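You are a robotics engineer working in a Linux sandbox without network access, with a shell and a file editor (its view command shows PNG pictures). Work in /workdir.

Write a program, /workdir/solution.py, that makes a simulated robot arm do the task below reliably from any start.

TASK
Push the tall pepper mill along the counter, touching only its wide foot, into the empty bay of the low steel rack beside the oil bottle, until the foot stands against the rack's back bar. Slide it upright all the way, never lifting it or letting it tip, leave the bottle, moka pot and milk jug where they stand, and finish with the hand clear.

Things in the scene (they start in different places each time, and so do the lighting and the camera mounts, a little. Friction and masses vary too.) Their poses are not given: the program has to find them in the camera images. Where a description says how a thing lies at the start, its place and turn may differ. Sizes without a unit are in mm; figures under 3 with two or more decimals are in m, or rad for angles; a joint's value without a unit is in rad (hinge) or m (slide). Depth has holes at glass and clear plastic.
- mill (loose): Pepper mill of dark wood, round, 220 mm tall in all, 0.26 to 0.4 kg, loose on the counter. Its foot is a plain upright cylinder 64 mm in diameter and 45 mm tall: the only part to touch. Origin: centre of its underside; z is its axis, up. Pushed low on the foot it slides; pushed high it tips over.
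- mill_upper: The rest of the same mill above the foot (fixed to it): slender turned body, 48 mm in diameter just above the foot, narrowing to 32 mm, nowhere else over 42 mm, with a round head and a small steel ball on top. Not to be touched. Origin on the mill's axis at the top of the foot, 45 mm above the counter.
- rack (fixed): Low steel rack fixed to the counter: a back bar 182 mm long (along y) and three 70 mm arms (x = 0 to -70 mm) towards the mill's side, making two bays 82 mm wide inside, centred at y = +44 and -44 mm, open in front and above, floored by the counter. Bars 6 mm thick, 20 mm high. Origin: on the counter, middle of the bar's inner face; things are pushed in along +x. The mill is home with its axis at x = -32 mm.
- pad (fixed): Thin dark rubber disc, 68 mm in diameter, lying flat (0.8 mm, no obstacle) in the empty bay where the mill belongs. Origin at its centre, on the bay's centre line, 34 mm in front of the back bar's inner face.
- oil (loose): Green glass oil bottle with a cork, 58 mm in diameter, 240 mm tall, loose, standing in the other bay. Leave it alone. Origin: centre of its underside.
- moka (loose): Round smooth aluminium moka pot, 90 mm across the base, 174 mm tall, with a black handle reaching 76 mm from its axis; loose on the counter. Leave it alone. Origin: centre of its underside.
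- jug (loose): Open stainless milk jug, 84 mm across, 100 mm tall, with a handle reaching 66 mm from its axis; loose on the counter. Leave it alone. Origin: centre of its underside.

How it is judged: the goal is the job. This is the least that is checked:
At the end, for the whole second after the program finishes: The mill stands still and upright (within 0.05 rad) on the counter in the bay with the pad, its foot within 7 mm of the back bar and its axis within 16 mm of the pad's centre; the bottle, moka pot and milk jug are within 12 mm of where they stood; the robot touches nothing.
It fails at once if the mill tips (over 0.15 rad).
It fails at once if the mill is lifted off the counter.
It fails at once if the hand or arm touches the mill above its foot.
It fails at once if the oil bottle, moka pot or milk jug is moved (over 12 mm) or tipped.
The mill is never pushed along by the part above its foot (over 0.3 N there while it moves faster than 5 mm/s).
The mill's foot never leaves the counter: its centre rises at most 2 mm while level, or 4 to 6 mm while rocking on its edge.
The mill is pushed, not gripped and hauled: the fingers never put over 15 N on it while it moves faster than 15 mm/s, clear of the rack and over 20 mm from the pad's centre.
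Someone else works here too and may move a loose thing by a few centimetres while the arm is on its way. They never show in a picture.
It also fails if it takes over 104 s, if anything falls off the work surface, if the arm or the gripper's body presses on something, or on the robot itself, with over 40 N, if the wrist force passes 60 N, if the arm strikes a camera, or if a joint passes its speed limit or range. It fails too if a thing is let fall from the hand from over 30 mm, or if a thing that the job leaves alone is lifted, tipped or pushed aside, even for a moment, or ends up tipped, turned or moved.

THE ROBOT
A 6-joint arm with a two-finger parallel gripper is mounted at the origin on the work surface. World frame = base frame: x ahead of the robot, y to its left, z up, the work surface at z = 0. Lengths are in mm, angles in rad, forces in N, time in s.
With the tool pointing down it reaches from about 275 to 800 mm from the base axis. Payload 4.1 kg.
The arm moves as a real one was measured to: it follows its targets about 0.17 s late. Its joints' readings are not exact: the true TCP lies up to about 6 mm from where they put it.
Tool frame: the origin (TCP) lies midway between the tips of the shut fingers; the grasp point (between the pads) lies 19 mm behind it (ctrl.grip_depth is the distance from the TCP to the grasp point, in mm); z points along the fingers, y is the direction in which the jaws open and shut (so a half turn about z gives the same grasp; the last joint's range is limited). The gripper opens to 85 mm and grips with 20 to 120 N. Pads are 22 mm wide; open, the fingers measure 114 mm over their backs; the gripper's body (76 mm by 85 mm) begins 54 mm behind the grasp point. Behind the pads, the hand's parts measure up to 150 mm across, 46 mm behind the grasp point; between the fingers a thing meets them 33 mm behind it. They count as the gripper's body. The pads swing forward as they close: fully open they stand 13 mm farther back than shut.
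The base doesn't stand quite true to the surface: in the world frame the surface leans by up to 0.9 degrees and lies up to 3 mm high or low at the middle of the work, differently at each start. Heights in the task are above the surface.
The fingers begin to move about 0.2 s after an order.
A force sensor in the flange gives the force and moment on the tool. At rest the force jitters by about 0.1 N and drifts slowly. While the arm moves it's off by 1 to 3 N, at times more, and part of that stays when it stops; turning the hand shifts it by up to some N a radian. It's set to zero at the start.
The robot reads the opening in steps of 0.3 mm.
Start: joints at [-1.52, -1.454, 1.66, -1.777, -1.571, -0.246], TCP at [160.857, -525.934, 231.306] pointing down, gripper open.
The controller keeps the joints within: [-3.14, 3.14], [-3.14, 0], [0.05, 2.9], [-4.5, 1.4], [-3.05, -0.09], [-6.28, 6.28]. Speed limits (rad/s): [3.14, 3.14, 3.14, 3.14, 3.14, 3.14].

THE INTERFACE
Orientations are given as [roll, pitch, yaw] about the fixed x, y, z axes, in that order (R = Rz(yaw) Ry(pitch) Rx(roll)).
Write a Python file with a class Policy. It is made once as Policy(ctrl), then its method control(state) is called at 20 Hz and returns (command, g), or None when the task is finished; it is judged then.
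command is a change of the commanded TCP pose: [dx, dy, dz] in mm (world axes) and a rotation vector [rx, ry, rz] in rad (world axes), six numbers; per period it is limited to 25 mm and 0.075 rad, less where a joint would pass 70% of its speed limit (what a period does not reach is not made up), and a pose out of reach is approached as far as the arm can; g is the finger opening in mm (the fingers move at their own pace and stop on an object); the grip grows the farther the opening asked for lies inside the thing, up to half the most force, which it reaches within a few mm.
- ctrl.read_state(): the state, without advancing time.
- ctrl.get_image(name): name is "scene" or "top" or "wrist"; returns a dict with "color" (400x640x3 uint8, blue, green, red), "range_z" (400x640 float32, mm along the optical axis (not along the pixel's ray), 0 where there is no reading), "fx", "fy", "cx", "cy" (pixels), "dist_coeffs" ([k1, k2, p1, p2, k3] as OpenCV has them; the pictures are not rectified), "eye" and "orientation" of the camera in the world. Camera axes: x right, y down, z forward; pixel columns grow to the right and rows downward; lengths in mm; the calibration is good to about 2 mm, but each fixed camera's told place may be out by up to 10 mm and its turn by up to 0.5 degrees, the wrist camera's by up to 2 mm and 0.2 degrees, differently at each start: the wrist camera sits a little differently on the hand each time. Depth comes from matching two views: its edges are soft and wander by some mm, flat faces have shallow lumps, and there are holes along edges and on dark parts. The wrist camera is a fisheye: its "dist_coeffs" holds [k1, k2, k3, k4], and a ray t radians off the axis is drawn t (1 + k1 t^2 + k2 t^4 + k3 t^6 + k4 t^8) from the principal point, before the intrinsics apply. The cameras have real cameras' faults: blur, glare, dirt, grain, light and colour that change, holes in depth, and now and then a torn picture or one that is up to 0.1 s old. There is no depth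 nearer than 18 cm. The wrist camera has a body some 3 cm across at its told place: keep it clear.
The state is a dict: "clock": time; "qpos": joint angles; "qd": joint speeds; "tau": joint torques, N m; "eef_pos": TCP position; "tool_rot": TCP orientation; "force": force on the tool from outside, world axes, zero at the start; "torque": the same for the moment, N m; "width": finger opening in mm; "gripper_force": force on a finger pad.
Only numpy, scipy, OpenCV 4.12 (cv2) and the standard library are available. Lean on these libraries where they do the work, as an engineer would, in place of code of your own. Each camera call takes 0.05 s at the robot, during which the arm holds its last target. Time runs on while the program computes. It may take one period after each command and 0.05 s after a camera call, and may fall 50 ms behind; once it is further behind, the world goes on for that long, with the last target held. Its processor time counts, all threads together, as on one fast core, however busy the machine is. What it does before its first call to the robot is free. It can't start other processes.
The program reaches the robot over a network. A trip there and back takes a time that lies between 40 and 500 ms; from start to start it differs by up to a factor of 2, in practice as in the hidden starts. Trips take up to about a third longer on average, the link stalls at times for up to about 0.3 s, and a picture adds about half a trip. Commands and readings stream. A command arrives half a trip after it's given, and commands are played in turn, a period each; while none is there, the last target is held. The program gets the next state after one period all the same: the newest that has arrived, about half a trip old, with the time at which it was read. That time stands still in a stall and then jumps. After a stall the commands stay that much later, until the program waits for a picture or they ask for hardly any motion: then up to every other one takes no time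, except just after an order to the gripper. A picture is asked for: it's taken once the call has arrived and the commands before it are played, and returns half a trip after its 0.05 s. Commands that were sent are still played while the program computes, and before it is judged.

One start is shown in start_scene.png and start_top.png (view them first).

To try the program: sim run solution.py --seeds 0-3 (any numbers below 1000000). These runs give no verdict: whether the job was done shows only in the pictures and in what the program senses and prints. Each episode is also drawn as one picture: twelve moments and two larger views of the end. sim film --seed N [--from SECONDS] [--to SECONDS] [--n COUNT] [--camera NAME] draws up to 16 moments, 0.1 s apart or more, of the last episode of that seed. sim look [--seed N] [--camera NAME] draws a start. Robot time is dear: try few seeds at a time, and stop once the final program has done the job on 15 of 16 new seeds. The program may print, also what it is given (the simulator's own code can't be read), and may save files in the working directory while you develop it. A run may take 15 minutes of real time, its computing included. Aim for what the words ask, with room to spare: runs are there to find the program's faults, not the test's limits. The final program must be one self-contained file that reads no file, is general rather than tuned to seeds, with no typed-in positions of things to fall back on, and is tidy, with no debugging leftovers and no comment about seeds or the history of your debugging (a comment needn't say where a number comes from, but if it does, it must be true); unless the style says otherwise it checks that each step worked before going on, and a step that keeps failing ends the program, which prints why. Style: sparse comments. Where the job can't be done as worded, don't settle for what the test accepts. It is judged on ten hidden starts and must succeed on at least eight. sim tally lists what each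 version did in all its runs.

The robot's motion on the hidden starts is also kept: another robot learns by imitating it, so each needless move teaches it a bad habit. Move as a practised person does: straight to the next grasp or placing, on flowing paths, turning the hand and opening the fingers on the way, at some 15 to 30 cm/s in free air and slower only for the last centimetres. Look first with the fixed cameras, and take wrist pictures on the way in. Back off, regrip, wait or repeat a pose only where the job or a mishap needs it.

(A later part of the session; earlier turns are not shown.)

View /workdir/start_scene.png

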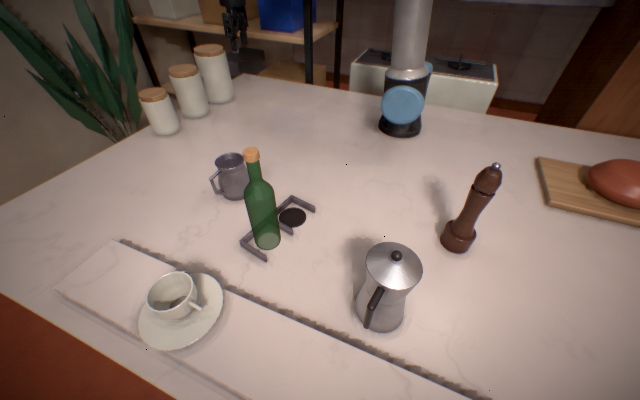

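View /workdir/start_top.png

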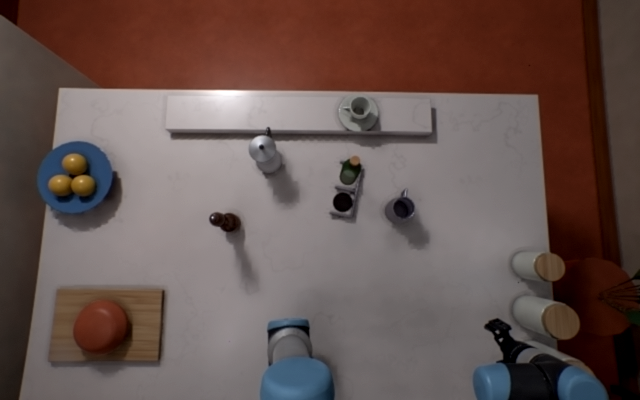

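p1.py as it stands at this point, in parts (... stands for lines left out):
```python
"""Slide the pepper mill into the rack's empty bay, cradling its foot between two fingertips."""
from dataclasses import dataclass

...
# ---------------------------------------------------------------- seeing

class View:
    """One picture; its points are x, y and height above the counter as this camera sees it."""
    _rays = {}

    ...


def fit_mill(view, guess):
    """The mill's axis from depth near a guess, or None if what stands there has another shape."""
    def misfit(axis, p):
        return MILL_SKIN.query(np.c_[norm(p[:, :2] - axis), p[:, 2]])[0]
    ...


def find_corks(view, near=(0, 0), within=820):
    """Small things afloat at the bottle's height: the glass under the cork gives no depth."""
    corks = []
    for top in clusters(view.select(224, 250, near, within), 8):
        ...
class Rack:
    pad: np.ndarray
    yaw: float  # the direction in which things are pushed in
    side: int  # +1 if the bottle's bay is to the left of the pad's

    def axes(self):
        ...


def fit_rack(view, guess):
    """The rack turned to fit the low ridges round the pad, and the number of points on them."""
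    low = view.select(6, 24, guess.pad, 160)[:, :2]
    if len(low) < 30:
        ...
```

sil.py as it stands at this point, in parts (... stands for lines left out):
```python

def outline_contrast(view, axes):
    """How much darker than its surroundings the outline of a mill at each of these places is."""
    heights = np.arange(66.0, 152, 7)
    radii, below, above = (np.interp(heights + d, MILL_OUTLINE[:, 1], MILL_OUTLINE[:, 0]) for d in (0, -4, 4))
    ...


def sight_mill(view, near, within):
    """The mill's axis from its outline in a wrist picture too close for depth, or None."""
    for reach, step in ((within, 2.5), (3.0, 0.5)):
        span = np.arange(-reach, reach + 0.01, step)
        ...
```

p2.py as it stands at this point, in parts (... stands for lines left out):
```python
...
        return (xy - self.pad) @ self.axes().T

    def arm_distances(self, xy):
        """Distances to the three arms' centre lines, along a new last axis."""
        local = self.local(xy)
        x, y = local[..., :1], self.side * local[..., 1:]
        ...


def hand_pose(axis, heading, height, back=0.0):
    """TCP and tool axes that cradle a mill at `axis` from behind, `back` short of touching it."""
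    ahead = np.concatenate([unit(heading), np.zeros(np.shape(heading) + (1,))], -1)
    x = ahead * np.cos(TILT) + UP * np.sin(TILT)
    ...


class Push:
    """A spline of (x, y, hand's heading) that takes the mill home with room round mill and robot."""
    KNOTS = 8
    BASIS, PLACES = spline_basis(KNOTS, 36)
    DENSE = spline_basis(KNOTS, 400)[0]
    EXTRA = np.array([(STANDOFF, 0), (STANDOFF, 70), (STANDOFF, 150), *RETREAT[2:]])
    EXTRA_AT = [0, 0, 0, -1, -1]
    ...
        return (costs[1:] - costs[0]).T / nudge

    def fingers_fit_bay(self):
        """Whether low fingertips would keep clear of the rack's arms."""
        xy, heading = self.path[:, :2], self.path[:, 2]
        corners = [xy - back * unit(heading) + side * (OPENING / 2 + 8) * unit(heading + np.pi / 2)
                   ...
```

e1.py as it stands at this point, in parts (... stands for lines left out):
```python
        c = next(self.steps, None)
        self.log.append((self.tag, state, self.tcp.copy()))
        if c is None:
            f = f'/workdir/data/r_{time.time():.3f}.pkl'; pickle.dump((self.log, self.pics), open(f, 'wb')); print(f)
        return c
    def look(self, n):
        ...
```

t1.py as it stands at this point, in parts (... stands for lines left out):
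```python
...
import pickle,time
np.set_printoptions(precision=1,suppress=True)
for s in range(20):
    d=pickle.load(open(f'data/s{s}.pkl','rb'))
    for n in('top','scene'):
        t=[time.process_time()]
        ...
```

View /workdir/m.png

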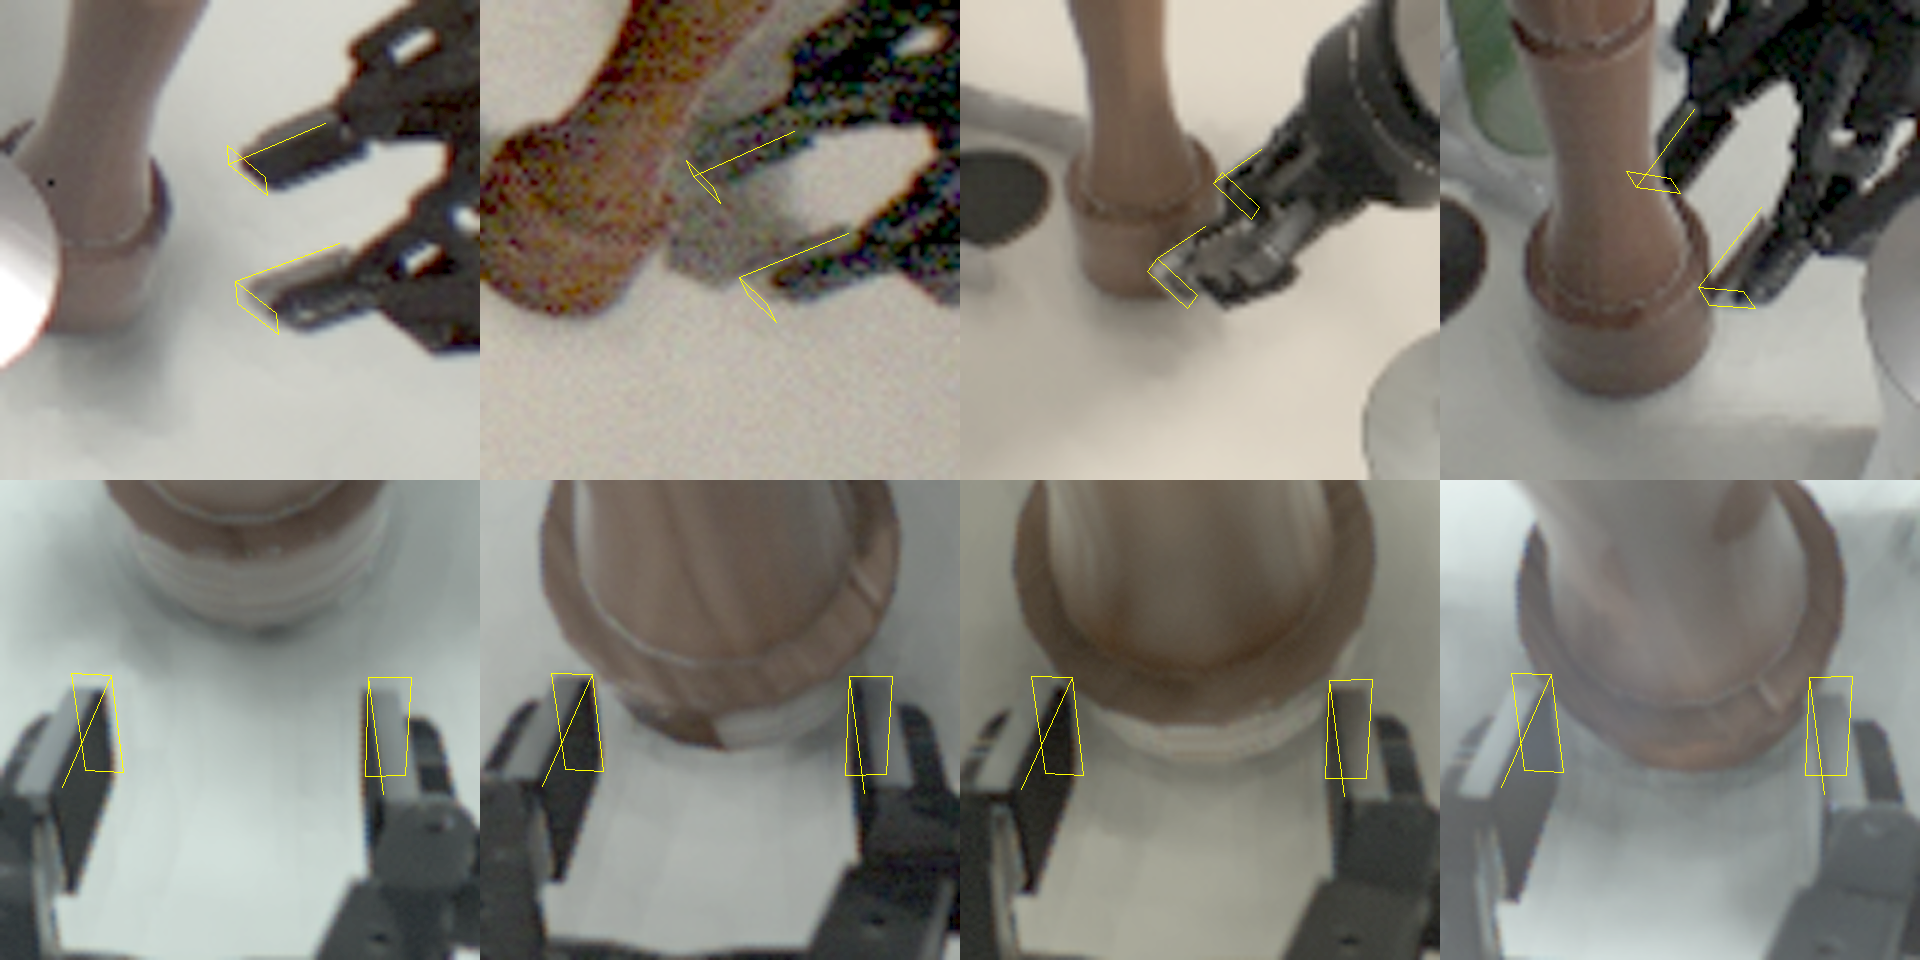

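```bash
cd /workdir; cat > solution.py <<'E'
"""Slide the pepper mill into the rack's empty bay, cradling its foot between two fingertips."""
from dataclasses import dataclass

import cv2
import numpy as np
from scipy import ndimage
from scipy.interpolate import BSpline, CubicSpline
from scipy.optimize import least_squares
from scipy.spatial import cKDTree
from scipy.spatial.transform import Rotation, Slerp

cv2.setNumThreads(1)

DT = 0.05
UP = np.array([0.0, 0.0, 1.0])

FOOT_R, PAD_R, BOTTLE_R, BAY_PITCH = 32.0, 34.0, 29.0, 88.0
HOME_X, MOUTH_X, BAR_X = 2.0, -36.0, 37.0  # from the pad's centre: mill at the bar, arms' tips, bar's middle
MILL_OUTLINE = np.array([  # radius, height
    (32, 0), (32, 45), (24, 45.1), (20.6, 60), (17.6, 75), (16.3, 102), (17.8, 120), (21, 158),
    (17.4, 164), (21, 176), (20.8, 185), (16, 200), (7, 206), (6.5, 216), (0, 220)])

TILT = np.radians(40)  # of the fingers from upright; keeps hand and camera off the mill's body
OPENING, RELEASE = 48.0, 52.5
LOW, HIGH = 24.0, 39.0  # heights of touch; at the second the fingertips pass over the rack's arms
TIP_CORNER = np.array([11.0, 0.0, -6.5])  # midway between the fingertips' upper corners, tool frame
TOUCH_BACK = 19.5  # from those corners to the axis of the cradled mill
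STANDOFF = 48.0

# Rows of: distance back from touching, height above it, share left of the turn to the first heading.
DESCENT = np.array([(32, 245, 1), (44, 190, 0.85), (52, 135, 0.5), (55, 80, 0.18), (53, 35, 0.02), (STANDOFF, 0, 0)])
LINE_UP = np.array([(STANDOFF, 0, 1), (38, 0, 0.7), (28, 0, 0.25), (18, 0, 0), (9, 0, 0), (0, 0, 0)])
RETREAT = np.array([(0, 0, 0), (11, 1, 0), (22, 12, 0), (34, 38, 0), (48, 75, 0)], float)

FLY_SPEED, PUSH_SPEED, TOUCH_SPEED, BAY_SPEED, SEAT_SPEED, TURN_SPEED = 290.0, 105.0, 35.0, 45.0, 5.0, 0.7

SHOULDER_Z, UPPER_ARM, FOREARM, ARM_OFFSET, WRIST_STEP, WRIST_LENGTH = 163.0, 425.0, 392.0, 134.0, 100.0, 273.4
HAND_BALLS = np.array(  # x, y, z in the tool frame, radius
    [(0, side * y, z, r) for side in (-1, 1)
     for y, z, r in ((24, -16, 13), (25, -37, 17), (42, -59, 17), (48, -79, 17), (54, -100, 17))]
    + [(0, 0, z, 43) for z in (-100, -130, -160, -195, -235, -275, -302)] + [(84, 13, -142, 22)], float)
BALL_RADII = np.r_[HAND_BALLS[:, 3], [46] * 10, [64] * 3]
MILL_BALLS = np.array([(15, FOOT_R), (40, FOOT_R), (100, 18), (150, 21), (190, 21)], float)  # height, radius


class Failure(Exception):
    pass


def unit(angle):
    return np.stack([np.cos(angle), np.sin(angle)], -1)


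def bearing(v):
    return np.arctan2(v[..., 1], v[..., 0])


def wrap(angle):
    return (angle + np.pi) % (2 * np.pi) - np.pi


def norm(v):
    return np.linalg.norm(v, axis=-1)


def over(x):
    return np.maximum(x, 0)


def resample(line, step):
    s = np.r_[0, np.cumsum(norm(np.diff(line, axis=0)))]
    t = np.linspace(0, s[-1], int(s[-1] / step) + 2)
    return np.stack([np.interp(t, s, c) for c in line.T], -1)


def bezier(points, samples=100):
    curve = BSpline(np.repeat([0.0, 1.0], len(points)), np.array(points, float), len(points) - 1)
    return curve(np.linspace(0, 1, samples))


def through(rows, samples=60):
    return CubicSpline(np.linspace(0, 1, len(rows)), rows)(np.linspace(0, 1, samples))


# ---------------------------------------------------------------- seeing

MILL_SKIN = cKDTree(resample(MILL_OUTLINE, 0.25))


class View:
    """One picture; its points are x, y and height above the counter as this camera sees it."""
    _rays = {}

    def __init__(self, name, image):
        self.K = np.array([[image["fx"], 0, image["cx"]], [0, image["fy"], image["cy"]], [0, 0, 1]])
        self.D = np.array(image["dist_coeffs"], float)
        self.lens = cv2.fisheye if name == "wrist" else cv2
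        self.R = Rotation.from_euler("xyz", image["orientation"]).as_matrix()
        self.eye = np.array(image["eye"], float)
        grey = cv2.transform(image["color"].astype(np.float32), np.full((1, 3), 1 / 3))
        self.shade = np.log(cv2.GaussianBlur(grey, (0, 0), 0.7) + 8)

        depth = image["range_z"]
        if name not in self._rays:
            uv = np.ascontiguousarray(np.indices(depth.shape, float)[::-1].reshape(2, -1).T[:, None])
            rays = np.c_[self.lens.undistortPoints(uv, self.K, self.D)[:, 0], np.ones(len(uv))]
            self._rays[name] = rays.reshape(*depth.shape, 3), norm(rays).reshape(depth.shape) < 3.5
        rays, in_field = self._rays[name]
        valid = (depth > 0) & in_field
        box = np.ones((3, 3), np.uint8)
        spread = cv2.dilate(depth, box) - cv2.erode(np.where(valid, depth, np.float32(1e5)), box)
        points = (rays[valid] * depth[valid, None]) @ self.R.T + self.eye
        near = (np.hypot(points[:, 0], points[:, 1]) < 1100) & (points[:, 0] > 0) & (points[:, 2] > -40)
        self.points = points[near]
        self.smooth = (spread < 0.03 * depth)[valid][near]
        self.plane = self._fit_counter()
        self.usable = self.plane is not None
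        if self.usable:
            self.points[:, 2] -= self.counter_z(self.points[:, :2])

    def _fit_counter(self):
        p = self.points[::7]
        p = p[(norm(p[:, :2]) < 780) & (p[:, 0] > 250) & (abs(p[:, 2]) < 30)]
        if len(p) < 500:
            return None
        rows = np.c_[p[:, :2], np.ones(len(p))]
        plane = np.array([0, 0, np.median(p[:, 2])])
        for band in (14, 8, 5, 4):
            keep = abs(rows @ plane - p[:, 2]) < band
            plane = np.linalg.lstsq(rows[keep], p[keep, 2], rcond=None)[0]
        return plane if keep.mean() > 0.6 else None

    def counter_z(self, xy):
        return xy @ self.plane[:2] + self.plane[2]

    def shift(self, offset):
        self.eye[:2] += offset
        self.points[:, :2] += offset
        self.plane[2] -= self.plane[:2] @ offset

    def shade_at(self, xy, height=0.0):
        world = np.concatenate([xy, (self.counter_z(xy) + height)[..., None]], -1)
        local = ((world - self.eye) @ self.R).reshape(-1, 1, 3)
        uv = self.lens.projectPoints(local, np.zeros(3), np.zeros(3), self.K, self.D)[0].reshape(xy.shape)
        return ndimage.map_coordinates(self.shade, [uv[..., 1], uv[..., 0]], order=1, mode="nearest")

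    def select(self, low, high, centre, radius):
        p = self.points[(self.points[:, 2] > low) & (self.points[:, 2] < high)]
        return p[norm(p[:, :2] - centre) < radius]


def clusters(points, least, cell=8.0):
    if not len(points):
        return []
    index = ((points[:, :2] - points[:, :2].min(0)) / cell).astype(int)
    grid = np.zeros(index.max(0) + 1, bool)
    grid[tuple(index.T)] = True
    labels = ndimage.label(grid, np.ones((3, 3)))[0][tuple(index.T)]
    return [points[labels == k] for k in np.flatnonzero(np.bincount(labels) >= least)]


def fit_mill(view, guess):
    """The mill's axis from depth near a guess, or None if what stands there has another shape."""
    def misfit(axis, p):
        return MILL_SKIN.query(np.c_[norm(p[:, :2] - axis), p[:, 2]])[0]

    axis = np.array(guess)
    for radius, scale in ((48, 5.0), (38, 1.5)):
        p = view.select(8, 225, axis, radius)
        if len(p) < 60:
            return None
        p = p[::len(p) // 300 + 1]
        axis = least_squares(misfit, axis, args=(p,), loss="cauchy", f_scale=scale, max_nfev=15, xtol=1e-4,
                             diff_step=0.3 / np.maximum(abs(axis), 1)).x
    good = misfit(axis, p) < 4
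    tall = len(np.unique(p[good, 2] // 20)) >= 4
    return axis if good.mean() > 0.6 and tall else None


def find_mill(view, near=(0, 0), within=820):
    for head in sorted(clusters(view.select(180, 212, near, within), 10), key=len, reverse=True):
        if np.ptp(head[:, :2], axis=0).max() < 90:
            axis = fit_mill(view, np.median(head[:, :2], 0))
            if axis is not None:
                return axis
    return None


def outline_contrast(view, axes):
    """How much darker than its surroundings the outline of a mill at each of these places is."""
    heights = np.arange(66.0, 152, 7)
    radii, below, above = (np.interp(heights + d, MILL_OUTLINE[:, 1], MILL_OUTLINE[:, 0]) for d in (0, -4, 4))
    to_eye = view.eye[:2] - axes
    drop = view.eye[2] - view.counter_z(axes)[:, None] - heights
    graze = np.arccos(np.clip((radii + (above - below) / 8 * drop) / norm(to_eye)[:, None], -1, 1))
    rim, base = np.radians([60, 75, 90, 105, 120]), np.radians([6, 18, 30])
    angles = np.c_[graze, np.tile(np.r_[rim, base], (len(axes), 1))]
    radii = np.r_[radii, np.full(len(rim) + len(base), FOOT_R)]
    heights = np.r_[heights, np.full(len(rim), 45.0), np.zeros(len(base))]
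    spokes = unit(bearing(to_eye)[:, None, None] + angles[..., None] * [-1, 1])
    inner, outer = (view.shade_at(axes[:, None, None] + spokes * (radii[:, None, None] + d), heights[:, None])
                    for d in (-1.5, 1.5))
    return np.clip(outer - inner, -0.1, 0.35).mean((1, 2))


def sight_mill(view, near, within):
    """The mill's axis from its outline in a wrist picture too close for depth, or None."""
    for reach, step in ((within, 2.5), (3.0, 0.5)):
        span = np.arange(-reach, reach + 0.01, step)
        axes = near + np.stack(np.meshgrid(span, span), -1).reshape(-1, 2)
        axes = axes[norm(axes - view.eye[:2]) > 38]
        contrast = outline_contrast(view, axes)
        near = axes[contrast.argmax()]
    return near if contrast.max() > 0.12 else None


def find_corks(view, near=(0, 0), within=820):
    """Small things afloat at the bottle's height: the glass under the cork gives no depth."""
    corks = []
    for top in clusters(view.select(224, 250, near, within), 8):
        centre = np.median(top[top[:, 2] > np.percentile(top[:, 2], 85) - 5, :2], 0)
        if np.percentile(norm(top[:, :2] - centre), 70) < 22 and len(view.select(150, 215, centre, 22)) < len(top):
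            corks.append(centre)
    return corks


def find_pad(view, near, within):
    """The centre of the dark disc, or None if too little of its rim shows."""
    cell = 2.0
    span = np.arange(-within - 44, within + 45, cell)
    grid = np.stack(np.meshgrid(span, span, indexing="ij"), -1) + near
    plan = view.shade_at(grid)
    spokes = unit(np.linspace(0, 2 * np.pi, 48, endpoint=False))
    score = np.zeros_like(plan)
    for spoke in spokes:
        outer, inner, core = (np.roll(plan, -np.rint(spoke * r / cell).astype(int), (0, 1)) for r in (38, 29, 16))
        score += np.clip(outer - np.maximum(inner, core), -0.3, 0.4)
    score[norm(grid - near) > within] = -np.inf
    centre = grid[np.unravel_index(score.argmax(), score.shape)]

    radii = np.arange(PAD_R - 6, PAD_R + 6.1, 0.25)
    for _ in range(2):
        level = np.exp(view.shade_at(centre + spokes[:, None] * radii[:, None]))
        clear = level.max(1) > 1.15 * level[:, 0]
        if clear.sum() < 12:
            return None
        rim = (centre + spokes * radii[np.gradient(level, axis=1).argmax(1), None])[clear]
        fit = least_squares(lambda c: norm(rim - c) - PAD_R, centre, loss="cauchy", f_scale=1.0)
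        centre = fit.x
    return centre if (abs(fit.fun) < 2).sum() >= 0.4 * len(spokes) else None


@dataclass
class Rack:
    pad: np.ndarray
    yaw: float  # the direction in which things are pushed in
    side: int  # +1 if the bottle's bay is to the left of the pad's

    def axes(self):
        return np.array([unit(self.yaw), unit(self.yaw + np.pi / 2)])

    def world(self, local):
        return self.pad + np.asarray(local) @ self.axes()

    def local(self, xy):
        return (xy - self.pad) @ self.axes().T

    def arm_distances(self, xy):
        """Distances to the three arms' centre lines, along a new last axis."""
        local = self.local(xy)
        x, y = local[..., :1], self.side * local[..., 1:]
        return np.hypot(x - np.clip(x, MOUTH_X + 2, BAR_X), y - BAY_PITCH * np.array([-0.5, 0.5, 1.5]))

    def bar_distance(self, xy):
        local = self.local(xy)
        x, y = local[..., 0], self.side * local[..., 1]
        back = np.hypot(x - BAR_X, y - np.clip(y, -0.5 * BAY_PITCH, 1.5 * BAY_PITCH))
        return np.minimum(back, self.arm_distances(xy).min(-1))


def fit_rack(view, guess):
    """The rack turned to fit the low ridges round the pad, and the number of points on them."""
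    low = view.select(6, 24, guess.pad, 160)[:, :2]
    low = low[::len(low) // 1500 + 1]
    turned = [Rack(guess.pad, guess.yaw + turn, guess.side) for turn in np.radians(np.arange(-20, 21, 2))]
    best = max(turned, key=lambda rack: np.exp(-(rack.bar_distance(low) / 6) ** 2).sum())
    low = low[best.bar_distance(low) < 12]
    if len(low) < 30:
        return guess, 0
    fit = least_squares(lambda q: Rack(best.pad + q[:2], best.yaw + q[2] / 100, best.side).bar_distance(low),
                        np.zeros(3), loss="cauchy", f_scale=3.0, max_nfev=20)
    return Rack(best.pad, best.yaw + fit.x[2] / 100, best.side), int((fit.fun < 5).sum())


def find_rack(view, corks, mill):
    """The rack and the bottle, as a pad one bay away from a cork with bars round it, or None."""
    best, support = None, 90
    for cork in corks:
        pad = find_pad(view, cork, 115)
        if pad is None or abs(norm(pad - cork) - BAY_PITCH) > 25:
            continue
        across = bearing(cork - pad)
        side = 1 if (pad - mill) @ unit(across - np.pi / 2) > 0 else -1
        rack, count = fit_rack(view, Rack(pad, across - side * np.pi / 2, side))
        if count > support:
            best, support = (rack, cork), count
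    return best


class Clutter:
    """Heights of what stands on the counter, mill and rack apart, and distances to it."""
    CELL, LAYER, TALLEST = 4.0, 10.0, 245.0

    def __init__(self, mill, pad):
        self.origin = np.minimum(mill, pad) - 320
        self.heights = np.zeros(((abs(mill - pad) + 640) / self.CELL).astype(int), np.float32)
        self.field = None

    def _cells(self, points):
        index = np.rint((points[:, :2] - self.origin) / self.CELL).astype(int)
        inside = ((index >= 0) & (index < self.heights.shape)).all(1)
        return tuple(index[inside].T), points[inside, 2]

    def add(self, views, mill, rack, robot):
        """Enter pictures of one moment, forgetting what is gone; returns the area newly taken up."""
        known = cv2.dilate(self.heights, np.ones((5, 5), np.uint8))
        seen = np.zeros_like(self.heights)
        for view in views:
            p = view.points[view.smooth]
            self.heights[self._cells(p[p[:, 2] < 6])[0]] = 0
            p = p[(p[:, 2] > 26) & (p[:, 2] < self.TALLEST)]
            p = p[(norm(p[:, :2] - mill) > FOOT_R + 12) & (norm(p[:, :2]) > 150)]
            p = p[rack.bar_distance(p[:, :2]) > 10]
            p = p[np.unique(np.rint(p / self.CELL) @ [1e6, 1e3, 1], return_index=True)[1]]
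            for ball, radius in zip(robot, BALL_RADII):
                if ball[2] < self.TALLEST + radius + 22:
                    p = p[norm(p - ball) > radius + 22]
            p = p[cKDTree(p).query(p, k=[5], distance_upper_bound=12)[0][:, 0] < 12]
            np.maximum.at(seen, *self._cells(p))
        self.heights = np.maximum(self.heights, seen)
        return (seen > known + 40).sum() * self.CELL ** 2

    def build(self, bottle):
        radius = norm(np.indices(self.heights.shape).transpose(1, 2, 0) * self.CELL + self.origin - bottle)
        heights = cv2.morphologyEx(self.heights, cv2.MORPH_CLOSE, np.ones((5, 5), np.uint8))
        heights = np.where(radius < 45, np.select([radius < 16, radius < BOTTLE_R + 1], [241, 180], 0), heights)
        flat = []
        for level in np.arange(0, self.TALLEST + 85, self.LAYER):
            solid = (heights > max(level - self.LAYER / 2, 1)).astype(np.uint8)
            outside, inside = (cv2.distanceTransform(m, cv2.DIST_L2, 5) for m in (1 - solid, solid))
            flat.append((np.minimum(outside, 50) - inside) * self.CELL)
        flat = np.array(flat)
        squares = over(flat) ** 2
        nearest = squares.copy()
        for k in range(1, 9):
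            np.minimum(nearest[k:], squares[:-k] + (k * self.LAYER) ** 2, out=nearest[k:])
        self.field = np.minimum(np.sqrt(nearest), flat)

    def distance(self, points):
        xy = (points[..., :2] - self.origin) / self.CELL
        index = [points[..., 2] / self.LAYER, xy[..., 0], xy[..., 1]]
        return ndimage.map_coordinates(self.field, index, order=1, mode="nearest")


# ---------------------------------------------------------------- planning

def hand_pose(axis, heading, height, back=0.0):
    """TCP and tool axes that cradle a mill at `axis` from behind, `back` short of touching it."""
    ahead = np.concatenate([unit(heading), np.zeros(np.shape(heading) + (1,))], -1)
    x = ahead * np.cos(TILT) + UP * np.sin(TILT)
    z = ahead * np.sin(TILT) - UP * np.cos(TILT)
    axes = np.stack([x, np.cross(z, x), z], -1)
    touch = axis - ahead[..., :2] * np.asarray(TOUCH_BACK + back)[..., None]
    height = np.broadcast_to(height, np.shape(heading))
    return np.concatenate([touch, height[..., None]], -1) - axes @ TIP_CORNER, axes


def robot_balls(tcp, axes):
    """Balls that cover hand and arm, and the span from the shoulder to the forearm's end."""
    hand = tcp[..., None, :] + HAND_BALLS[:, :3] @ np.swapaxes(axes, -1, -2)
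    wrist = tcp - WRIST_LENGTH * axes[..., 2]
    swing = bearing(wrist) - np.arcsin(ARM_OFFSET / np.maximum(norm(wrist[..., :2]), ARM_OFFSET))
    across = np.stack([-np.sin(swing), np.cos(swing), 0 * swing], -1)
    step = np.cross(axes[..., 2], across)
    step /= norm(step)[..., None]
    bend = wrist - WRIST_STEP * step
    end = bend - ARM_OFFSET * across
    shoulder = SHOULDER_Z * UP
    span = norm(shoulder - end)
    chord = (shoulder - end) / span[..., None]
    cos = np.clip((FOREARM ** 2 + span ** 2 - UPPER_ARM ** 2) / (2 * FOREARM * span), -1, 1)[..., None]
    elbow = end + FOREARM * (cos * chord + np.sqrt(1 - cos ** 2) * np.cross(across, chord))
    arm = [bend + d * step for d in (50, -15)] + [bend - d * across for d in (30, 75, 115, 150)]
    arm += [end + share * (elbow - end) for share in (0.14, 0.28, 0.42, 0.56)]
    arm += [shoulder + ARM_OFFSET * across + share * (elbow - shoulder) for share in (0, 0.2, 0.4)]
    return np.concatenate([hand, np.stack(arm, -2)], -2), span


def spline_basis(knots, samples):
    t = np.r_[0, 0, 0, np.linspace(0, 1, knots - 2), 1, 1, 1]
    return BSpline(t, np.eye(knots), 3)(np.linspace(0, 1, samples))


class Push:
    """A spline of (x, y, hand's heading) that takes the mill home with room round mill and robot.

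    The hand comes in along `approach`, from the heading `now` if that is given.
    """
    KNOTS = 8
    BASIS, DENSE = spline_basis(KNOTS, 36), spline_basis(KNOTS, 400)
    PLACES = np.linalg.lstsq(BASIS, np.linspace(0, 1, len(BASIS)), rcond=None)[0].clip(0, 1)

    def __init__(self, mill, rack, clutter, camera, height, approach, now=None, previous=None):
        self.rack, self.clutter, self.camera, self.height, self.now = rack, clutter, camera, height, now
        self.ends = np.array([mill, rack.world((HOME_X, 0))])
        self.extra = np.r_[approach, RETREAT[2:]]
        self.extra_at = [0] * len(approach) + [-1] * len(RETREAT[2:])
        fits = []
        if previous is not None:
            moved = self.ends - previous.ends
            knots = previous.knots.copy()
            knots[:, :2] += moved[0] + np.outer(self.PLACES, moved[1] - moved[0])
            fits.append(self._improve(knots))
            self._adopt(fits[0])
        if not fits or not self.feasible or self.room < 6:
            fits += [self._improve(self._guess(bulge)) for bulge in (0, -90, 90)]
            self._adopt(min(fits, key=lambda fit: fit.cost))

    def _guess(self, bulge):
        mill, home = self.ends
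        length = norm(home - mill)
        lead = home - unit(self.rack.yaw) * min(130, 0.6 * length)
        bend = mill + 0.35 * (lead - mill) + bulge * min(1, length / 200) * unit(bearing(lead - mill) + np.pi / 2)
        line = resample(bezier([mill, bend, lead, home]), length / 100)
        turn = wrap(bearing(np.gradient(line, axis=0)) - self.rack.yaw)
        return np.c_[line, self.rack.yaw + 0.8 * turn][np.rint(self.PLACES * (len(line) - 1)).astype(int)]

    def _improve(self, knots):
        def slopes(q, nudge=0.2):
            costs = self._costs(np.vstack([q, q + nudge * np.eye(len(q))]))
            return (costs[1:] - costs[0]).T / nudge

        start = np.r_[0, knots[1:-1, :2].ravel(), 100 * knots[:, 2]]
        return least_squares(lambda q: self._costs(q[None])[0], start, slopes, max_nfev=25, ftol=3e-3, x_scale=20.0)

    def _unpack(self, q):
        knots = np.empty((len(q), self.KNOTS, 3))
        knots[:, [0, -1], :2] = self.ends
        knots[:, 1:-1, :2] = q[:, 1:-self.KNOTS].reshape(len(q), -1, 2)
        knots[..., 2] = q[:, -self.KNOTS:] / 100
        return knots, q[:, 0] / 100 if self.now is None else wrap(self.now - knots[:, 0, 2])

    def _adopt(self, fit):
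        knots, turn = self._unpack(fit.x[None])
        self.knots, self.turn, self.path = knots[0], turn[0], self.DENSE @ knots[0]
        foot, arms, robot, span, skew, _ = self._measures(self.BASIS @ knots, turn)
        self.room = min(foot.min(), robot.min())
        self.feasible = (self.room > 0 and arms.min() > min(3, arms[0, 0].min() - 1) and abs(skew).max() < 0.7
                         and 170 < span.min() and span.max() < 810)

    def _measures(self, path, turn):
        xy, heading = path[..., :2], path[..., 2]
        mill = np.zeros(xy.shape[:2] + (len(MILL_BALLS), 3))
        mill[..., :2], mill[..., 2] = xy[:, :, None], MILL_BALLS[:, 0]
        foot = (self.clutter.distance(mill) - MILL_BALLS[:, 1]).min(-1)
        arms = self.rack.arm_distances(xy) - 3 - FOOT_R

        poses = np.concatenate([path, path[:, self.extra_at]], 1)
        back, up, share = np.r_[np.zeros((path.shape[1], 3)), self.extra].T
        headings = poses[..., 2] + np.outer(turn, share)
        balls, span = robot_balls(*hand_pose(poses[..., :2], headings, self.height + up, back))
        robot = np.minimum(self.clutter.distance(balls), norm(balls - self.camera) - 70)
        arm = np.s_[:, :, len(HAND_BALLS):]
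        to_mill = np.hypot(norm(balls[arm][..., :2] - poses[:, :, None, :2]), over(balls[arm][..., 2] - 200)) - 21
        robot[arm] = np.minimum(robot[arm], to_mill)

        steps = np.diff(xy, axis=1)
        skew = wrap(bearing(steps) - (heading[:, 1:] + heading[:, :-1]) / 2)
        curl = np.diff(heading, axis=1) / (norm(steps) + 0.5)
        return foot, arms, robot - BALL_RADII, span, skew, curl

    def _costs(self, q):
        knots, turn = self._unpack(q)
        path = self.BASIS @ knots
        foot, arms, robot, span, skew, curl = self._measures(path, turn)
        steps = np.diff(path[..., :2], axis=1)
        outside = np.clip((MOUTH_X - 25 - self.rack.local(path[..., :2])[..., :1]) / 3, 0, 10)
        drag = skew + 0.4 * FOOT_R * curl  # turning fingers roll the foot towards one of them
        terms = [0.3 * over(32 - foot) + 2.0 * over(16 - foot), 0.15 * over(32 - robot) + 1.4 * over(16 - robot),
                 5 * over(10 + outside - arms), 0.8 * over(span - 785), 0.5 * over(240 - span), 15 * turn,
                 8 * skew, 120 * over(abs(skew) - 0.38), 120 * over(abs(drag) - 0.42), 250 * curl,
                 0.5 * steps, 6 * np.diff(steps, axis=1),
                 40 * wrap(path[:, -4:, 2] - self.rack.yaw), 60 * wrap(bearing(steps[:, -1:]) - self.rack.yaw)]
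        return np.concatenate([term.reshape(len(q), -1) for term in terms], 1)

    def fingers_fit_bay(self):
        """Whether low fingertips would keep clear of the rack's arms."""
        xy, heading = self.path[:, :2], self.path[:, 2]
        corners = [xy - (TOUCH_BACK + back) * unit(heading) + side * (OPENING / 2 + 8) * unit(heading + np.pi / 2)
                   for back in (4, 17, 27) for side in (-1, 1)]
        return self.rack.arm_distances(np.array(corners)).min() - 3 > 6.5


def timed(tcp, axes, speed, accel, end_speed=0.0):
    """One pose a period along a path, within the limits on speed, turning and acceleration."""
    rotations = Rotation.from_matrix(axes)
    turns = (rotations[1:] * rotations[:-1].inv()).magnitude()
    lengths = np.hypot(norm(np.diff(tcp, axis=0)), 60 * turns) + 1e-6
    s = np.r_[0, np.cumsum(lengths)]
    limit = np.minimum(speed, np.r_[0, TURN_SPEED * lengths / (turns + 1e-9)])
    limit[-1] = end_speed
    v = np.sqrt((limit ** 2 + 2 * accel * abs(s[:, None] - s)).min(1))
    t = np.r_[0, np.cumsum(2 * lengths / (v[1:] + v[:-1]))]
    at = np.interp(np.arange(-1, t[-1] / DT + 3) * DT, t, s)
    at = np.clip(np.convolve(at, np.ones(3) / 3, "valid"), 0, s[-1])
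    return zip(np.stack([np.interp(at, s, c) for c in tcp.T], -1), Slerp(s, rotations)(at))


# ---------------------------------------------------------------- doing

class Policy:
    def __init__(self, ctrl):
        self.ctrl = ctrl
        self.state = self.tcp = self.rot = None  # the last two as commanded
        self.grip = OPENING
        self.offsets = {name: np.zeros(2) for name in ("top", "scene", "wrist")}
        self.mill = self.rack = self.bottle = self.clutter = self.counter = self.camera = self.plan = None
        self.height = HIGH
        self.steps = self._job()

    def control(self, state):
        self.state = state
        try:
            return next(self.steps, None)
        except Failure as failure:
            print(f"Stopped: {failure}.")
            return None

    def _job(self):
        self._take_up_pose()
        self._survey()
        for attempt in range(3):
            yield from self._fly_over_mill()
            yield from self._look_from_above(rack_in_view=attempt == 0)
            yield from self._approach(DESCENT, 0.8 * FLY_SPEED)
            yield from self._look_again()
            trouble = yield from self._push()
            yield from self._withdraw(rise=trouble is not None)
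            yield from self._settle()
            self.mill = self._locate_mill()
            x, y = self.rack.local(self.mill)
            if HOME_X - 2 < x < HOME_X + 10 and abs(y) < 12:
                print("The mill stands against the back bar.")
                return
            print(f"The mill is not home: {trouble or 'it stopped short'}.")
            if self.state["clock"] > 70:
                break
            if trouble is None:
                yield from self._rise()
            self.plan = None
            self._replan(DESCENT)
        raise Failure("the mill could not be pushed home")

    # Looking

    def _look(self, name):
        for _ in range(4):
            view = View(name, self.ctrl.get_image(name))
            if view.usable:
                view.shift(self.offsets[name])
                return view
        raise Failure(f"the {name} camera does not show the counter")

    def _robot(self):
        return robot_balls(self.tcp, self.rot.as_matrix())[0]

    def _heading(self):
        return bearing(self.rot.as_matrix()[:, 2])

    def _survey(self):
        """Find everything with the fixed cameras, bringing the scene camera into line with the top one."""
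        for _ in range(4):
            top, scene = views = self._look("top"), self._look("scene")
            from_top, from_scene = find_mill(top), find_mill(scene)
            self.mill = from_scene if from_top is None else from_top
            if self.mill is None:
                continue
            if from_top is not None and from_scene is not None and norm(from_top - from_scene) < 45:
                self.offsets["scene"] += from_top - from_scene
                scene.shift(from_top - from_scene)
            racks = (find_rack(view, find_corks(corked), self.mill) for corked in views for view in views)
            found = next(filter(None, racks), None)
            if found:
                break
        else:
            raise Failure("the mill was not found" if self.mill is None else "the rack's empty bay was not found")
        self.rack, self.bottle = found
        self.counter, self.camera = (top.plane + scene.plane) / 2, scene.eye
        self.clutter = Clutter(self.mill, self.rack.pad)
        self.clutter.add(views, self.mill, self.rack, self._robot())
        self.clutter.build(self.bottle)
        self._replan(DESCENT)

    def _look_from_above(self, rack_in_view):
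        """Measure mill, rack and counter with the wrist camera, whose errors the hand shares."""
        last = None
        for _ in range(4):
            scene = self._look("scene")
            from_scene = find_mill(scene, self.mill, 90)
            yield from self._settle()
            wrist = self._look("wrist")
            mill = find_mill(wrist, self.mill, 110)
            if mill is None:
                continue
            pad = find_pad(wrist, self.rack.pad, 36) if rack_in_view else self.rack.pad
            by_pad = None if pad is None else pad - self.rack.pad
            by_mill = None if from_scene is None else mill - from_scene
            shift = by_mill if by_pad is None else by_pad
            if shift is None:
                continue
            agreed = by_pad is not None and by_mill is not None and norm(by_pad - by_mill) < 8
            if agreed or last is not None and norm(last - [mill, shift]).max() < 3:
                break
            last = np.array([mill, shift])
        else:
            raise Failure("the wrist camera gave no steady view of mill and bay")

        for name in ("top", "scene"):
            self.offsets[name] += shift
        scene.shift(shift)
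        self.clutter.origin += shift
        self.mill, self.counter = mill, wrist.plane
        self.rack = Rack(self.rack.pad + shift, self.rack.yaw, self.rack.side)
        if rack_in_view:
            turned, support = fit_rack(wrist, self.rack)
            if support > 90:
                self.rack.yaw += np.clip(turned.yaw - self.rack.yaw, -0.12, 0.12) / 2
        self.bottle = next(iter(find_corks(wrist, self.bottle + shift, 50)), self.bottle + shift)
        self.clutter.add([scene, wrist], mill, self.rack, self._robot())
        self.clutter.build(self.bottle)
        self._replan(DESCENT, self._heading())
        if not self.plan.feasible:
            raise Failure("there is no room to push the mill into the bay")

    def _look_again(self):
        """Just before touching: has anything been moved?"""
        scene = self._look("scene")
        mill = find_mill(scene, self.mill, 90)
        if mill is None or norm(mill - self.mill) > 7:
            yield from self._settle()
            near, within = (self.mill, 55) if mill is None else (mill, 10)
            sightings = (sight_mill(self._look("wrist"), near, within) for _ in range(2))
            mill = next((seen for seen in sightings if seen is not None), mill)
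            if mill is None:
                mill = self._locate_mill()
        moved = norm(mill - self.mill) > 7
        if moved:
            self.mill = mill
        crowded = self.clutter.add([scene], self.mill, self.rack, self._robot()) > 150
        if crowded:
            self.clutter.build(self.bottle)
        if moved or crowded:
            self._replan(LINE_UP, self._heading())
            if not self.plan.feasible:
                raise Failure("things have been moved and there is no room left to push the mill into the bay")

    def _locate_mill(self):
        expected = self.tcp[:2] + 70 * unit(self._heading())
        for name in ("wrist", "scene", "top") * 2:
            view = self._look(name)
            mill = fit_mill(view, expected)
            if mill is None:
                mill = find_mill(view, expected, 500)
            if mill is not None:
                return mill
        raise Failure("the mill is out of sight")

    def _replan(self, approach, now=None):
        """Plan the push; its height is chosen only while the hand is still above."""
        def plan(height):
            return Push(self.mill, self.rack, self.clutter, self.camera, height, approach, now, self.plan)

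        self.plan = plan(self.height)
        if approach is DESCENT:
            if self.height == HIGH and self.plan.fingers_fit_bay():
                low = plan(LOW)
                if low.fingers_fit_bay() and low.feasible and low.room > 10:
                    self.plan = low
            elif self.height == LOW and not (self.plan.fingers_fit_bay() and self.plan.room > 10):
                self.plan = plan(HIGH)
            self.height = self.plan.height

    # Moving

    def _take_up_pose(self):
        self.tcp = np.array(self.state["eef_pos"], float)
        self.rot = Rotation.from_euler("xyz", self.state["tool_rot"])

    def _command(self, tcp, rot):
        change = np.r_[tcp - self.tcp, (rot * self.rot.inv()).as_rotvec()]
        self.tcp, self.rot = tcp, rot
        return change, self.grip

    def _hold(self):
        return self._command(self.tcp, self.rot)

    def _follow(self, tcp, axes, speed, accel=550.0):
        for pose in timed(tcp, axes, speed, accel):
            yield self._command(*pose)

    def _settle(self):
        self.state = self.ctrl.read_state()
        for _ in range(25):
            if norm(self.state["eef_pos"] - self.tcp) < 2:
                return
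            yield self._hold()
        self._take_up_pose()

    def _poses(self, axis, heading, back=0.0, up=0.0):
        tcp, axes = hand_pose(axis, heading, self.height + up, back)
        tcp[..., 2] += tcp[..., :2] @ self.counter[:2] + self.counter[2]
        return tcp, axes

    def _way_in(self, rows):
        """Poses along an approach to the mill, blended in from where the hand is."""
        back, up, share = through(rows).T
        share = np.clip(share, 0, 1)
        first = self.plan.path[0, 2]
        tcp, axes = self._poses(self.mill, first + wrap(self._heading() - first) * share, back, up)
        fade = share[:, None] ** 2
        twist = (self.rot * Rotation.from_matrix(axes[0]).inv()).as_rotvec()
        return tcp + fade * (self.tcp - tcp[0]), Rotation.from_rotvec(fade * twist).as_matrix() @ axes

    def _approach(self, rows, speed):
        yield from self._follow(*self._way_in(rows), speed)

    def _fly_over_mill(self):
        start = self.tcp
        end, axes = self._poses(self.mill, self.plan.path[0, 2] + self.plan.turn, *DESCENT[0, :2])
        level = (end - start) * [1, 1, 0]
        arch = min(1.0, norm(level) / 600) * UP
        line = bezier([start, start + 0.12 * level + 95 * arch, end - 0.2 * level + 40 * arch, end])
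        turning = Slerp([0, 1], Rotation.concatenate([self.rot, Rotation.from_matrix(axes)]))
        progress = np.r_[0, np.cumsum(norm(np.diff(line, axis=0)) + 1e-6)]
        yield from self._follow(line, turning(progress / progress[-1]).as_matrix(), FLY_SPEED)

    def _push(self):
        """Close in, slide the mill along the plan and feel for the bar; returns what went wrong, if anything."""
        path = self.plan.path
        along = self.rack.local(path[:, :2])[:, 0]
        stop = max(2, np.argmax(along > HOME_X - 3.5))
        path, along = path[1:stop], along[1:stop]
        way_in, sliding = self._way_in(LINE_UP), self._poses(path[:, :2], path[:, 2])
        tcp, axes = (np.concatenate(parts) for parts in zip(way_in, sliding))
        pushed = np.r_[-through(LINE_UP)[:, 0], np.cumsum(norm(np.diff(self.plan.path[:stop, :2], axis=0)))]
        speed = np.where(abs(pushed) < 6, TOUCH_SPEED, PUSH_SPEED)
        speed[-len(along):][along > MOUTH_X - FOOT_R] = BAY_SPEED

        rest = np.array(self.state["force"])
        felt, last_felt = [], 0.0
        for pose in timed(tcp, axes, speed, 260.0, SEAT_SPEED):
            yield self._command(*pose)
            done = pushed[norm(tcp - self.state["eef_pos"]).argmin()]
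            pad = self.state["gripper_force"]
            if pad > 0.03:
                felt.append(pad)
                last_felt = done
            if pad > 2.5 or norm(self.state["force"] - rest) > 12:
                return "something is in its way"
            if done > last_felt + 35:
                return "it is not between the fingers"
        return (yield from self._seat(np.median(felt[-30:]) if felt else 0.5))

    def _seat(self, sliding_force):
        ahead = np.r_[unit(self.rack.yaw), self.counter[:2] @ unit(self.rack.yaw)]
        start, rest = self.tcp, np.array(self.state["force"])
        for _ in range(140):
            if self.state["gripper_force"] > 1.3 * sliding_force + 0.5 or (rest - self.state["force"]) @ ahead > 7:
                return None
            if (self.state["eef_pos"] - start) @ ahead > 16:
                break
            # The target never gets far ahead of the readings, so a slow link cannot build up force.
            waiting = (self.tcp - self.state["eef_pos"]) @ ahead > 2.6
            yield self._hold() if waiting else self._command(self.tcp + SEAT_SPEED * DT * ahead, self.rot)
        return "the back bar was not felt"

    def _withdraw(self, rise):
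        """Loosen the cradle, so that the foot does not stick in it, and leave backwards and upwards."""
        ahead = np.r_[unit(self._heading()), 0]
        lead = over((self.tcp - self.state["eef_pos"]) @ ahead)
        self.grip = RELEASE
        if lead < 5:
            yield self._hold()
            yield self._hold()
        back, up, _ = through(RETREAT).T
        line = np.r_[[self.tcp], self.tcp - np.outer(lead + back, ahead) + np.outer(over(up), UP)]
        line = resample(line, 1.5)
        yield from self._follow(line, np.tile(self.rot.as_matrix(), (len(line), 1, 1)), 170.0)
        if rise:
            yield from self._rise()

    def _rise(self):
        self.grip = OPENING
        line = np.linspace(self.tcp, self.tcp + (DESCENT[0, 1] - RETREAT[-1, 1]) * UP, 40)
        yield from self._follow(line, np.tile(self.rot.as_matrix(), (len(line), 1, 1)), 0.8 * FLY_SPEED)
E
cat > dev_tail.py <<'E'

import pickle, time
np.set_printoptions(precision=1, suppress=True)
_P = Policy
class Policy(_P):
    def __init__(s, ctrl):
        s.log, s.pics, s.tag = [], [], 'start'; s.real = ctrl
        class C:
            read_state = staticmethod(ctrl.read_state)
            @staticmethod
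            def get_image(n):
                im = ctrl.get_image(n); s.pics.append((s.tag, n, im, s.tcp.copy(), s.rot.as_matrix())); return im
        super().__init__(C)
    def control(s, st):
        c = super().control(st); s.log.append((s.tag, st, s.tcp.copy()))
        if c is None:
            tags = [(l[0], round(l[1]['clock'], 1)) for a, l in zip(s.log, s.log[1:]) if a[0] != l[0]]
            print(' '.join(f'{a}:{b}' for a, b in tags), '| pics', ' '.join(p[1][0] for p in s.pics))
            if s.rack is not None: print('mill local', s.rack.local(s.mill))
            s.tag = 'after'; s.ctrl.get_image('top'); s.ctrl.get_image('scene')
            f = f'/workdir/data/r_{time.time():.3f}.pkl'; pickle.dump((s.log, s.pics), open(f, 'wb')); print(f)
        return c
    def _replan(s, a, now=None):
        super()._replan(a, now); P = s.plan
        foot, arms, robot, span, skew, _ = P._measures(P.BASIS @ P.knots[None], np.array([P.turn]))
        print(f'plan {s.tag} h{P.height:.0f} ok{int(P.feasible)} foot{foot.min():.0f} arms{arms.min():.1f} robot{robot.min():.0f}@{robot[0].min(0).argmin()} span{span.min():.0f}-{span.max():.0f} skew{np.degrees(abs(skew).max()):.0f} turn{np.degrees(P.turn):.0f} b{np.degrees(wrap(P.path[[0,-1],2]-s.rack.yaw)).round()} mill{s.mill} pad{s.rack.pad}')
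def _tagged(name, tag):
    f = getattr(_P, name)
    def g(s, *a, **k):
        s.tag = tag
        return f(s, *a, **k)
    setattr(Policy, name, g)
for n, t in dict(_fly_over_mill='fly', _look_from_above='hover', _approach='down', _look_again='standoff', _push='push', _seat='seat', _withdraw='back', _locate_mill='final').items(): _tagged(n, t)
E
cat > off.py <<'E'
# offline: survey on saved starts, optional replay of saved hover pictures
import pickle,sys,time,glob
exec(open('solution.py').read()+open('dev_tail.py').read())
class Fake:
    def __init__(s,d):s.d=d
    def get_image(s,n):return s.d[n]
    def read_state(s):return s.st
for s in range(20):
    d=pickle.load(open(f'data/s{s}.pkl','rb'));f=Fake(d);p=Policy(f);p.state=d['st'];p._take_up_pose()
    t=time.process_time();print(s,end=' ');p._survey();t=time.process_time()-t
    n=sum(1 for _ in p._fly_over_mill());print('    t',round(t,2),'fly',n*DT)
for s in (2,5,6,10,15,16,17):
    log,pics=pickle.load(open(f'data/x{s}.pkl','rb'));D={}
    for t,n,im,tcp,R in pics:D.setdefault(t,{})[n]=im;D[t]['pose']=tcp,R
    f=Fake(D['start']);p=Policy(f);p.state=log[0][1];p._take_up_pose();print('replay',s);p._survey()
    for tag,fn in(('hover',lambda:p._look_from_above(True)),('standoff',p._look_again)):
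        f.d=D[tag];p.tcp=f.d['pose'][0];p.rot=Rotation.from_matrix(f.d['pose'][1]);f.st={'eef_pos':p.tcp};k=len(p.pics)
        t=time.process_time();list(fn());print('   ',tag,round(time.process_time()-t,2),[q[1] for q in p.pics[k:]])
E
for s in 2 5 6 10 15 16 17; do cp data/run$s.pkl data/x$s.pkl; done; OMP_NUM_THREADS=1 python3 off.py
```

```text
0 plan start h39 ok0 foot29 arms8.9 robot-4@28 span302-801 skew24 turn31 b[-57.  17.] mill[547.5 220.9] pad[ 507.3 -138.8]
    t 2.67 fly 3.8000000000000003
1 plan start h39 ok1 foot25 arms8.9 robot10@23 span454-785 skew20 turn15 b[-37.   1.] mill[669.8 149.1] pad[588.9 -44. ]
    t 1.93 fly 3.8000000000000003
2 plan start h39 ok1 foot30 arms8.4 robot7@23 span284-487 skew22 turn22 b[48. 19.] mill[466.7  71. ] pad[ 615.8 -105.7]
    t 0.93 fly 3.0500000000000003
3 plan start h39 ok1 foot32 arms8.9 robot12@23 span439-655 skew11 turn0 b[ 7. 12.] mill[596.7 139.5] pad[587.3 -88.3]
    t 0.73 fly 3.6
4 plan start h39 ok0 foot28 arms8.3 robot-2@28 span283-745 skew24 turn-51 b[-52.   7.] mill[497.3 210. ] pad[ 595.9 -237.8]
    t 1.41 fly 3.9000000000000004
5 plan start h24 ok1 foot26 arms8.9 robot12@28 span255-469 skew20 turn19 b[81.  0.] mill[465.  237.3] pad[ 507.5 -153.4]
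    t 1.47 fly 3.45
6 plan start h39 ok1 foot24 arms8.9 robot10@23 span381-784 skew15 turn0 b[-26.   0.] mill[561.5 200.2] pad[468.4 -85.2]
    t 1.46 fly 3.75
7 plan start h39 ok1 foot29 arms9.0 robot10@23 span380-747 skew17 turn-2 b[-24.  -0.] mill[538.3 148.5] pad[ 470.  -214.3]
    t 1.3 fly 3.5500000000000003
8 plan start h39 ok1 foot29 arms8.9 robot11@23 span276-745 skew16 turn0 b[-36.  -9.] mill[506.  200.9] pad[ 383.4 -179.7]
    t 1.19 fly 3.6500000000000004
9 plan start h39 ok1 foot26 arms8.8 robot6@28 span303-748 skew23 turn-30 b[-68.  -0.] mill[482.9 174.8] pad[ 510.4 -113.5]
    t 1.3 fly 3.5
10 plan start h39 ok1 foot28 arms8.0 robot10@13 span416-622 skew23 turn0 b[22. 16.] mill[606.3 101.2] pad[ 694.8 -168.8]
    t 1.13 fly 3.5
11 plan start h24 ok1 foot27 arms8.8 robot28@0 span280-505 skew2 turn0 b[49.  1.] mill[421.4 105.1] pad[ 556.7 -226.5]
    t 0.56 fly 3.1500000000000004
12 plan start h39 ok1 foot33 arms8.8 robot3@28 span233-526 skew23 turn41 b[78. 11.] mill[452.5 220.2] pad[ 628.4 -201.4]
    t 1.03 fly 3.35
13 plan start h39 ok1 foot31 arms8.9 robot16@23 span480-647 skew7 turn0 b[25.  2.] mill[560.1 241.3] pad[ 622.7 -241.8]
    t 0.63 fly 3.8000000000000003
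14 plan start h39 ok0 foot23 arms8.8 robot-1@28 span280-683 skew22 turn-84 b[28.  1.] mill[473.2  37.2] pad[560.  -60.6]
    t 1.0 fly 3.1500000000000004
15 plan start h39 ok1 foot26 arms8.9 robot10@23 span316-798 skew17 turn44 b[-44.   1.] mill[648.6  49.1] pad[ 403.2 -189.6]
    t 1.13 fly 3.45
16 plan start h39 ok1 foot27 arms8.2 robot10@7 span381-604 skew20 turn0 b[13. 14.] mill[566.2  89. ] pad[ 613.5 -108.8]
    t 0.82 fly 3.4000000000000004
17 plan start h39 ok1 foot24 arms9.0 robot10@23 span421-785 skew22 turn15 b[-22.   1.] mill[655.5 154.2] pad[ 514.5 -245.7]
    t 1.09 fly 3.8000000000000003
18 plan start h39 ok1 foot21 arms8.9 robot11@23 span403-788 skew13 turn20 b[-39.   1.] mill[585.5 174.1] pad[464.7 -46.5]
    t 0.93 fly 3.7
19 plan start h24 ok1 foot18 arms8.9 robot18@28 span465-649 skew18 turn-1 b[25.  1.] mill[591.6 189.4] pad[ 540.5 -127.8]
    t 0.5 fly 3.7
replay 2
plan start h39 ok1 foot30 arms8.6 robot7@23 span285-488 skew23 turn23 b[48. 19.] mill[466.7  71. ] pad[ 615.8 -105.7]
plan hover h39 ok1 foot31 arms8.0 robot4@7 span285-525 skew23 turn-31 b[48. 20.] mill[458.6  69.1] pad[ 609.  -105.5]
    hover 0.63 ['scene', 'wrist']
plan standoff h39 ok0 foot31 arms8.0 robot-42@22 span188-481 skew23 turn71 b[ 3. 20.] mill[477.3  59. ] pad[ 609.  -105.5]
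Traceback (most recent call last):
  File "/workdir/off.py", line 18, in <module>
    t=time.process_time();list(fn());print('   ',tag,round(time.process_time()-t,2),[q[1] for q in p.pics[k:]])
                          ~~~~^^^^^^
  File "<string>", line 665, in _look_again
Failure: things have been moved and there is no room left to push the mill into the bay
```

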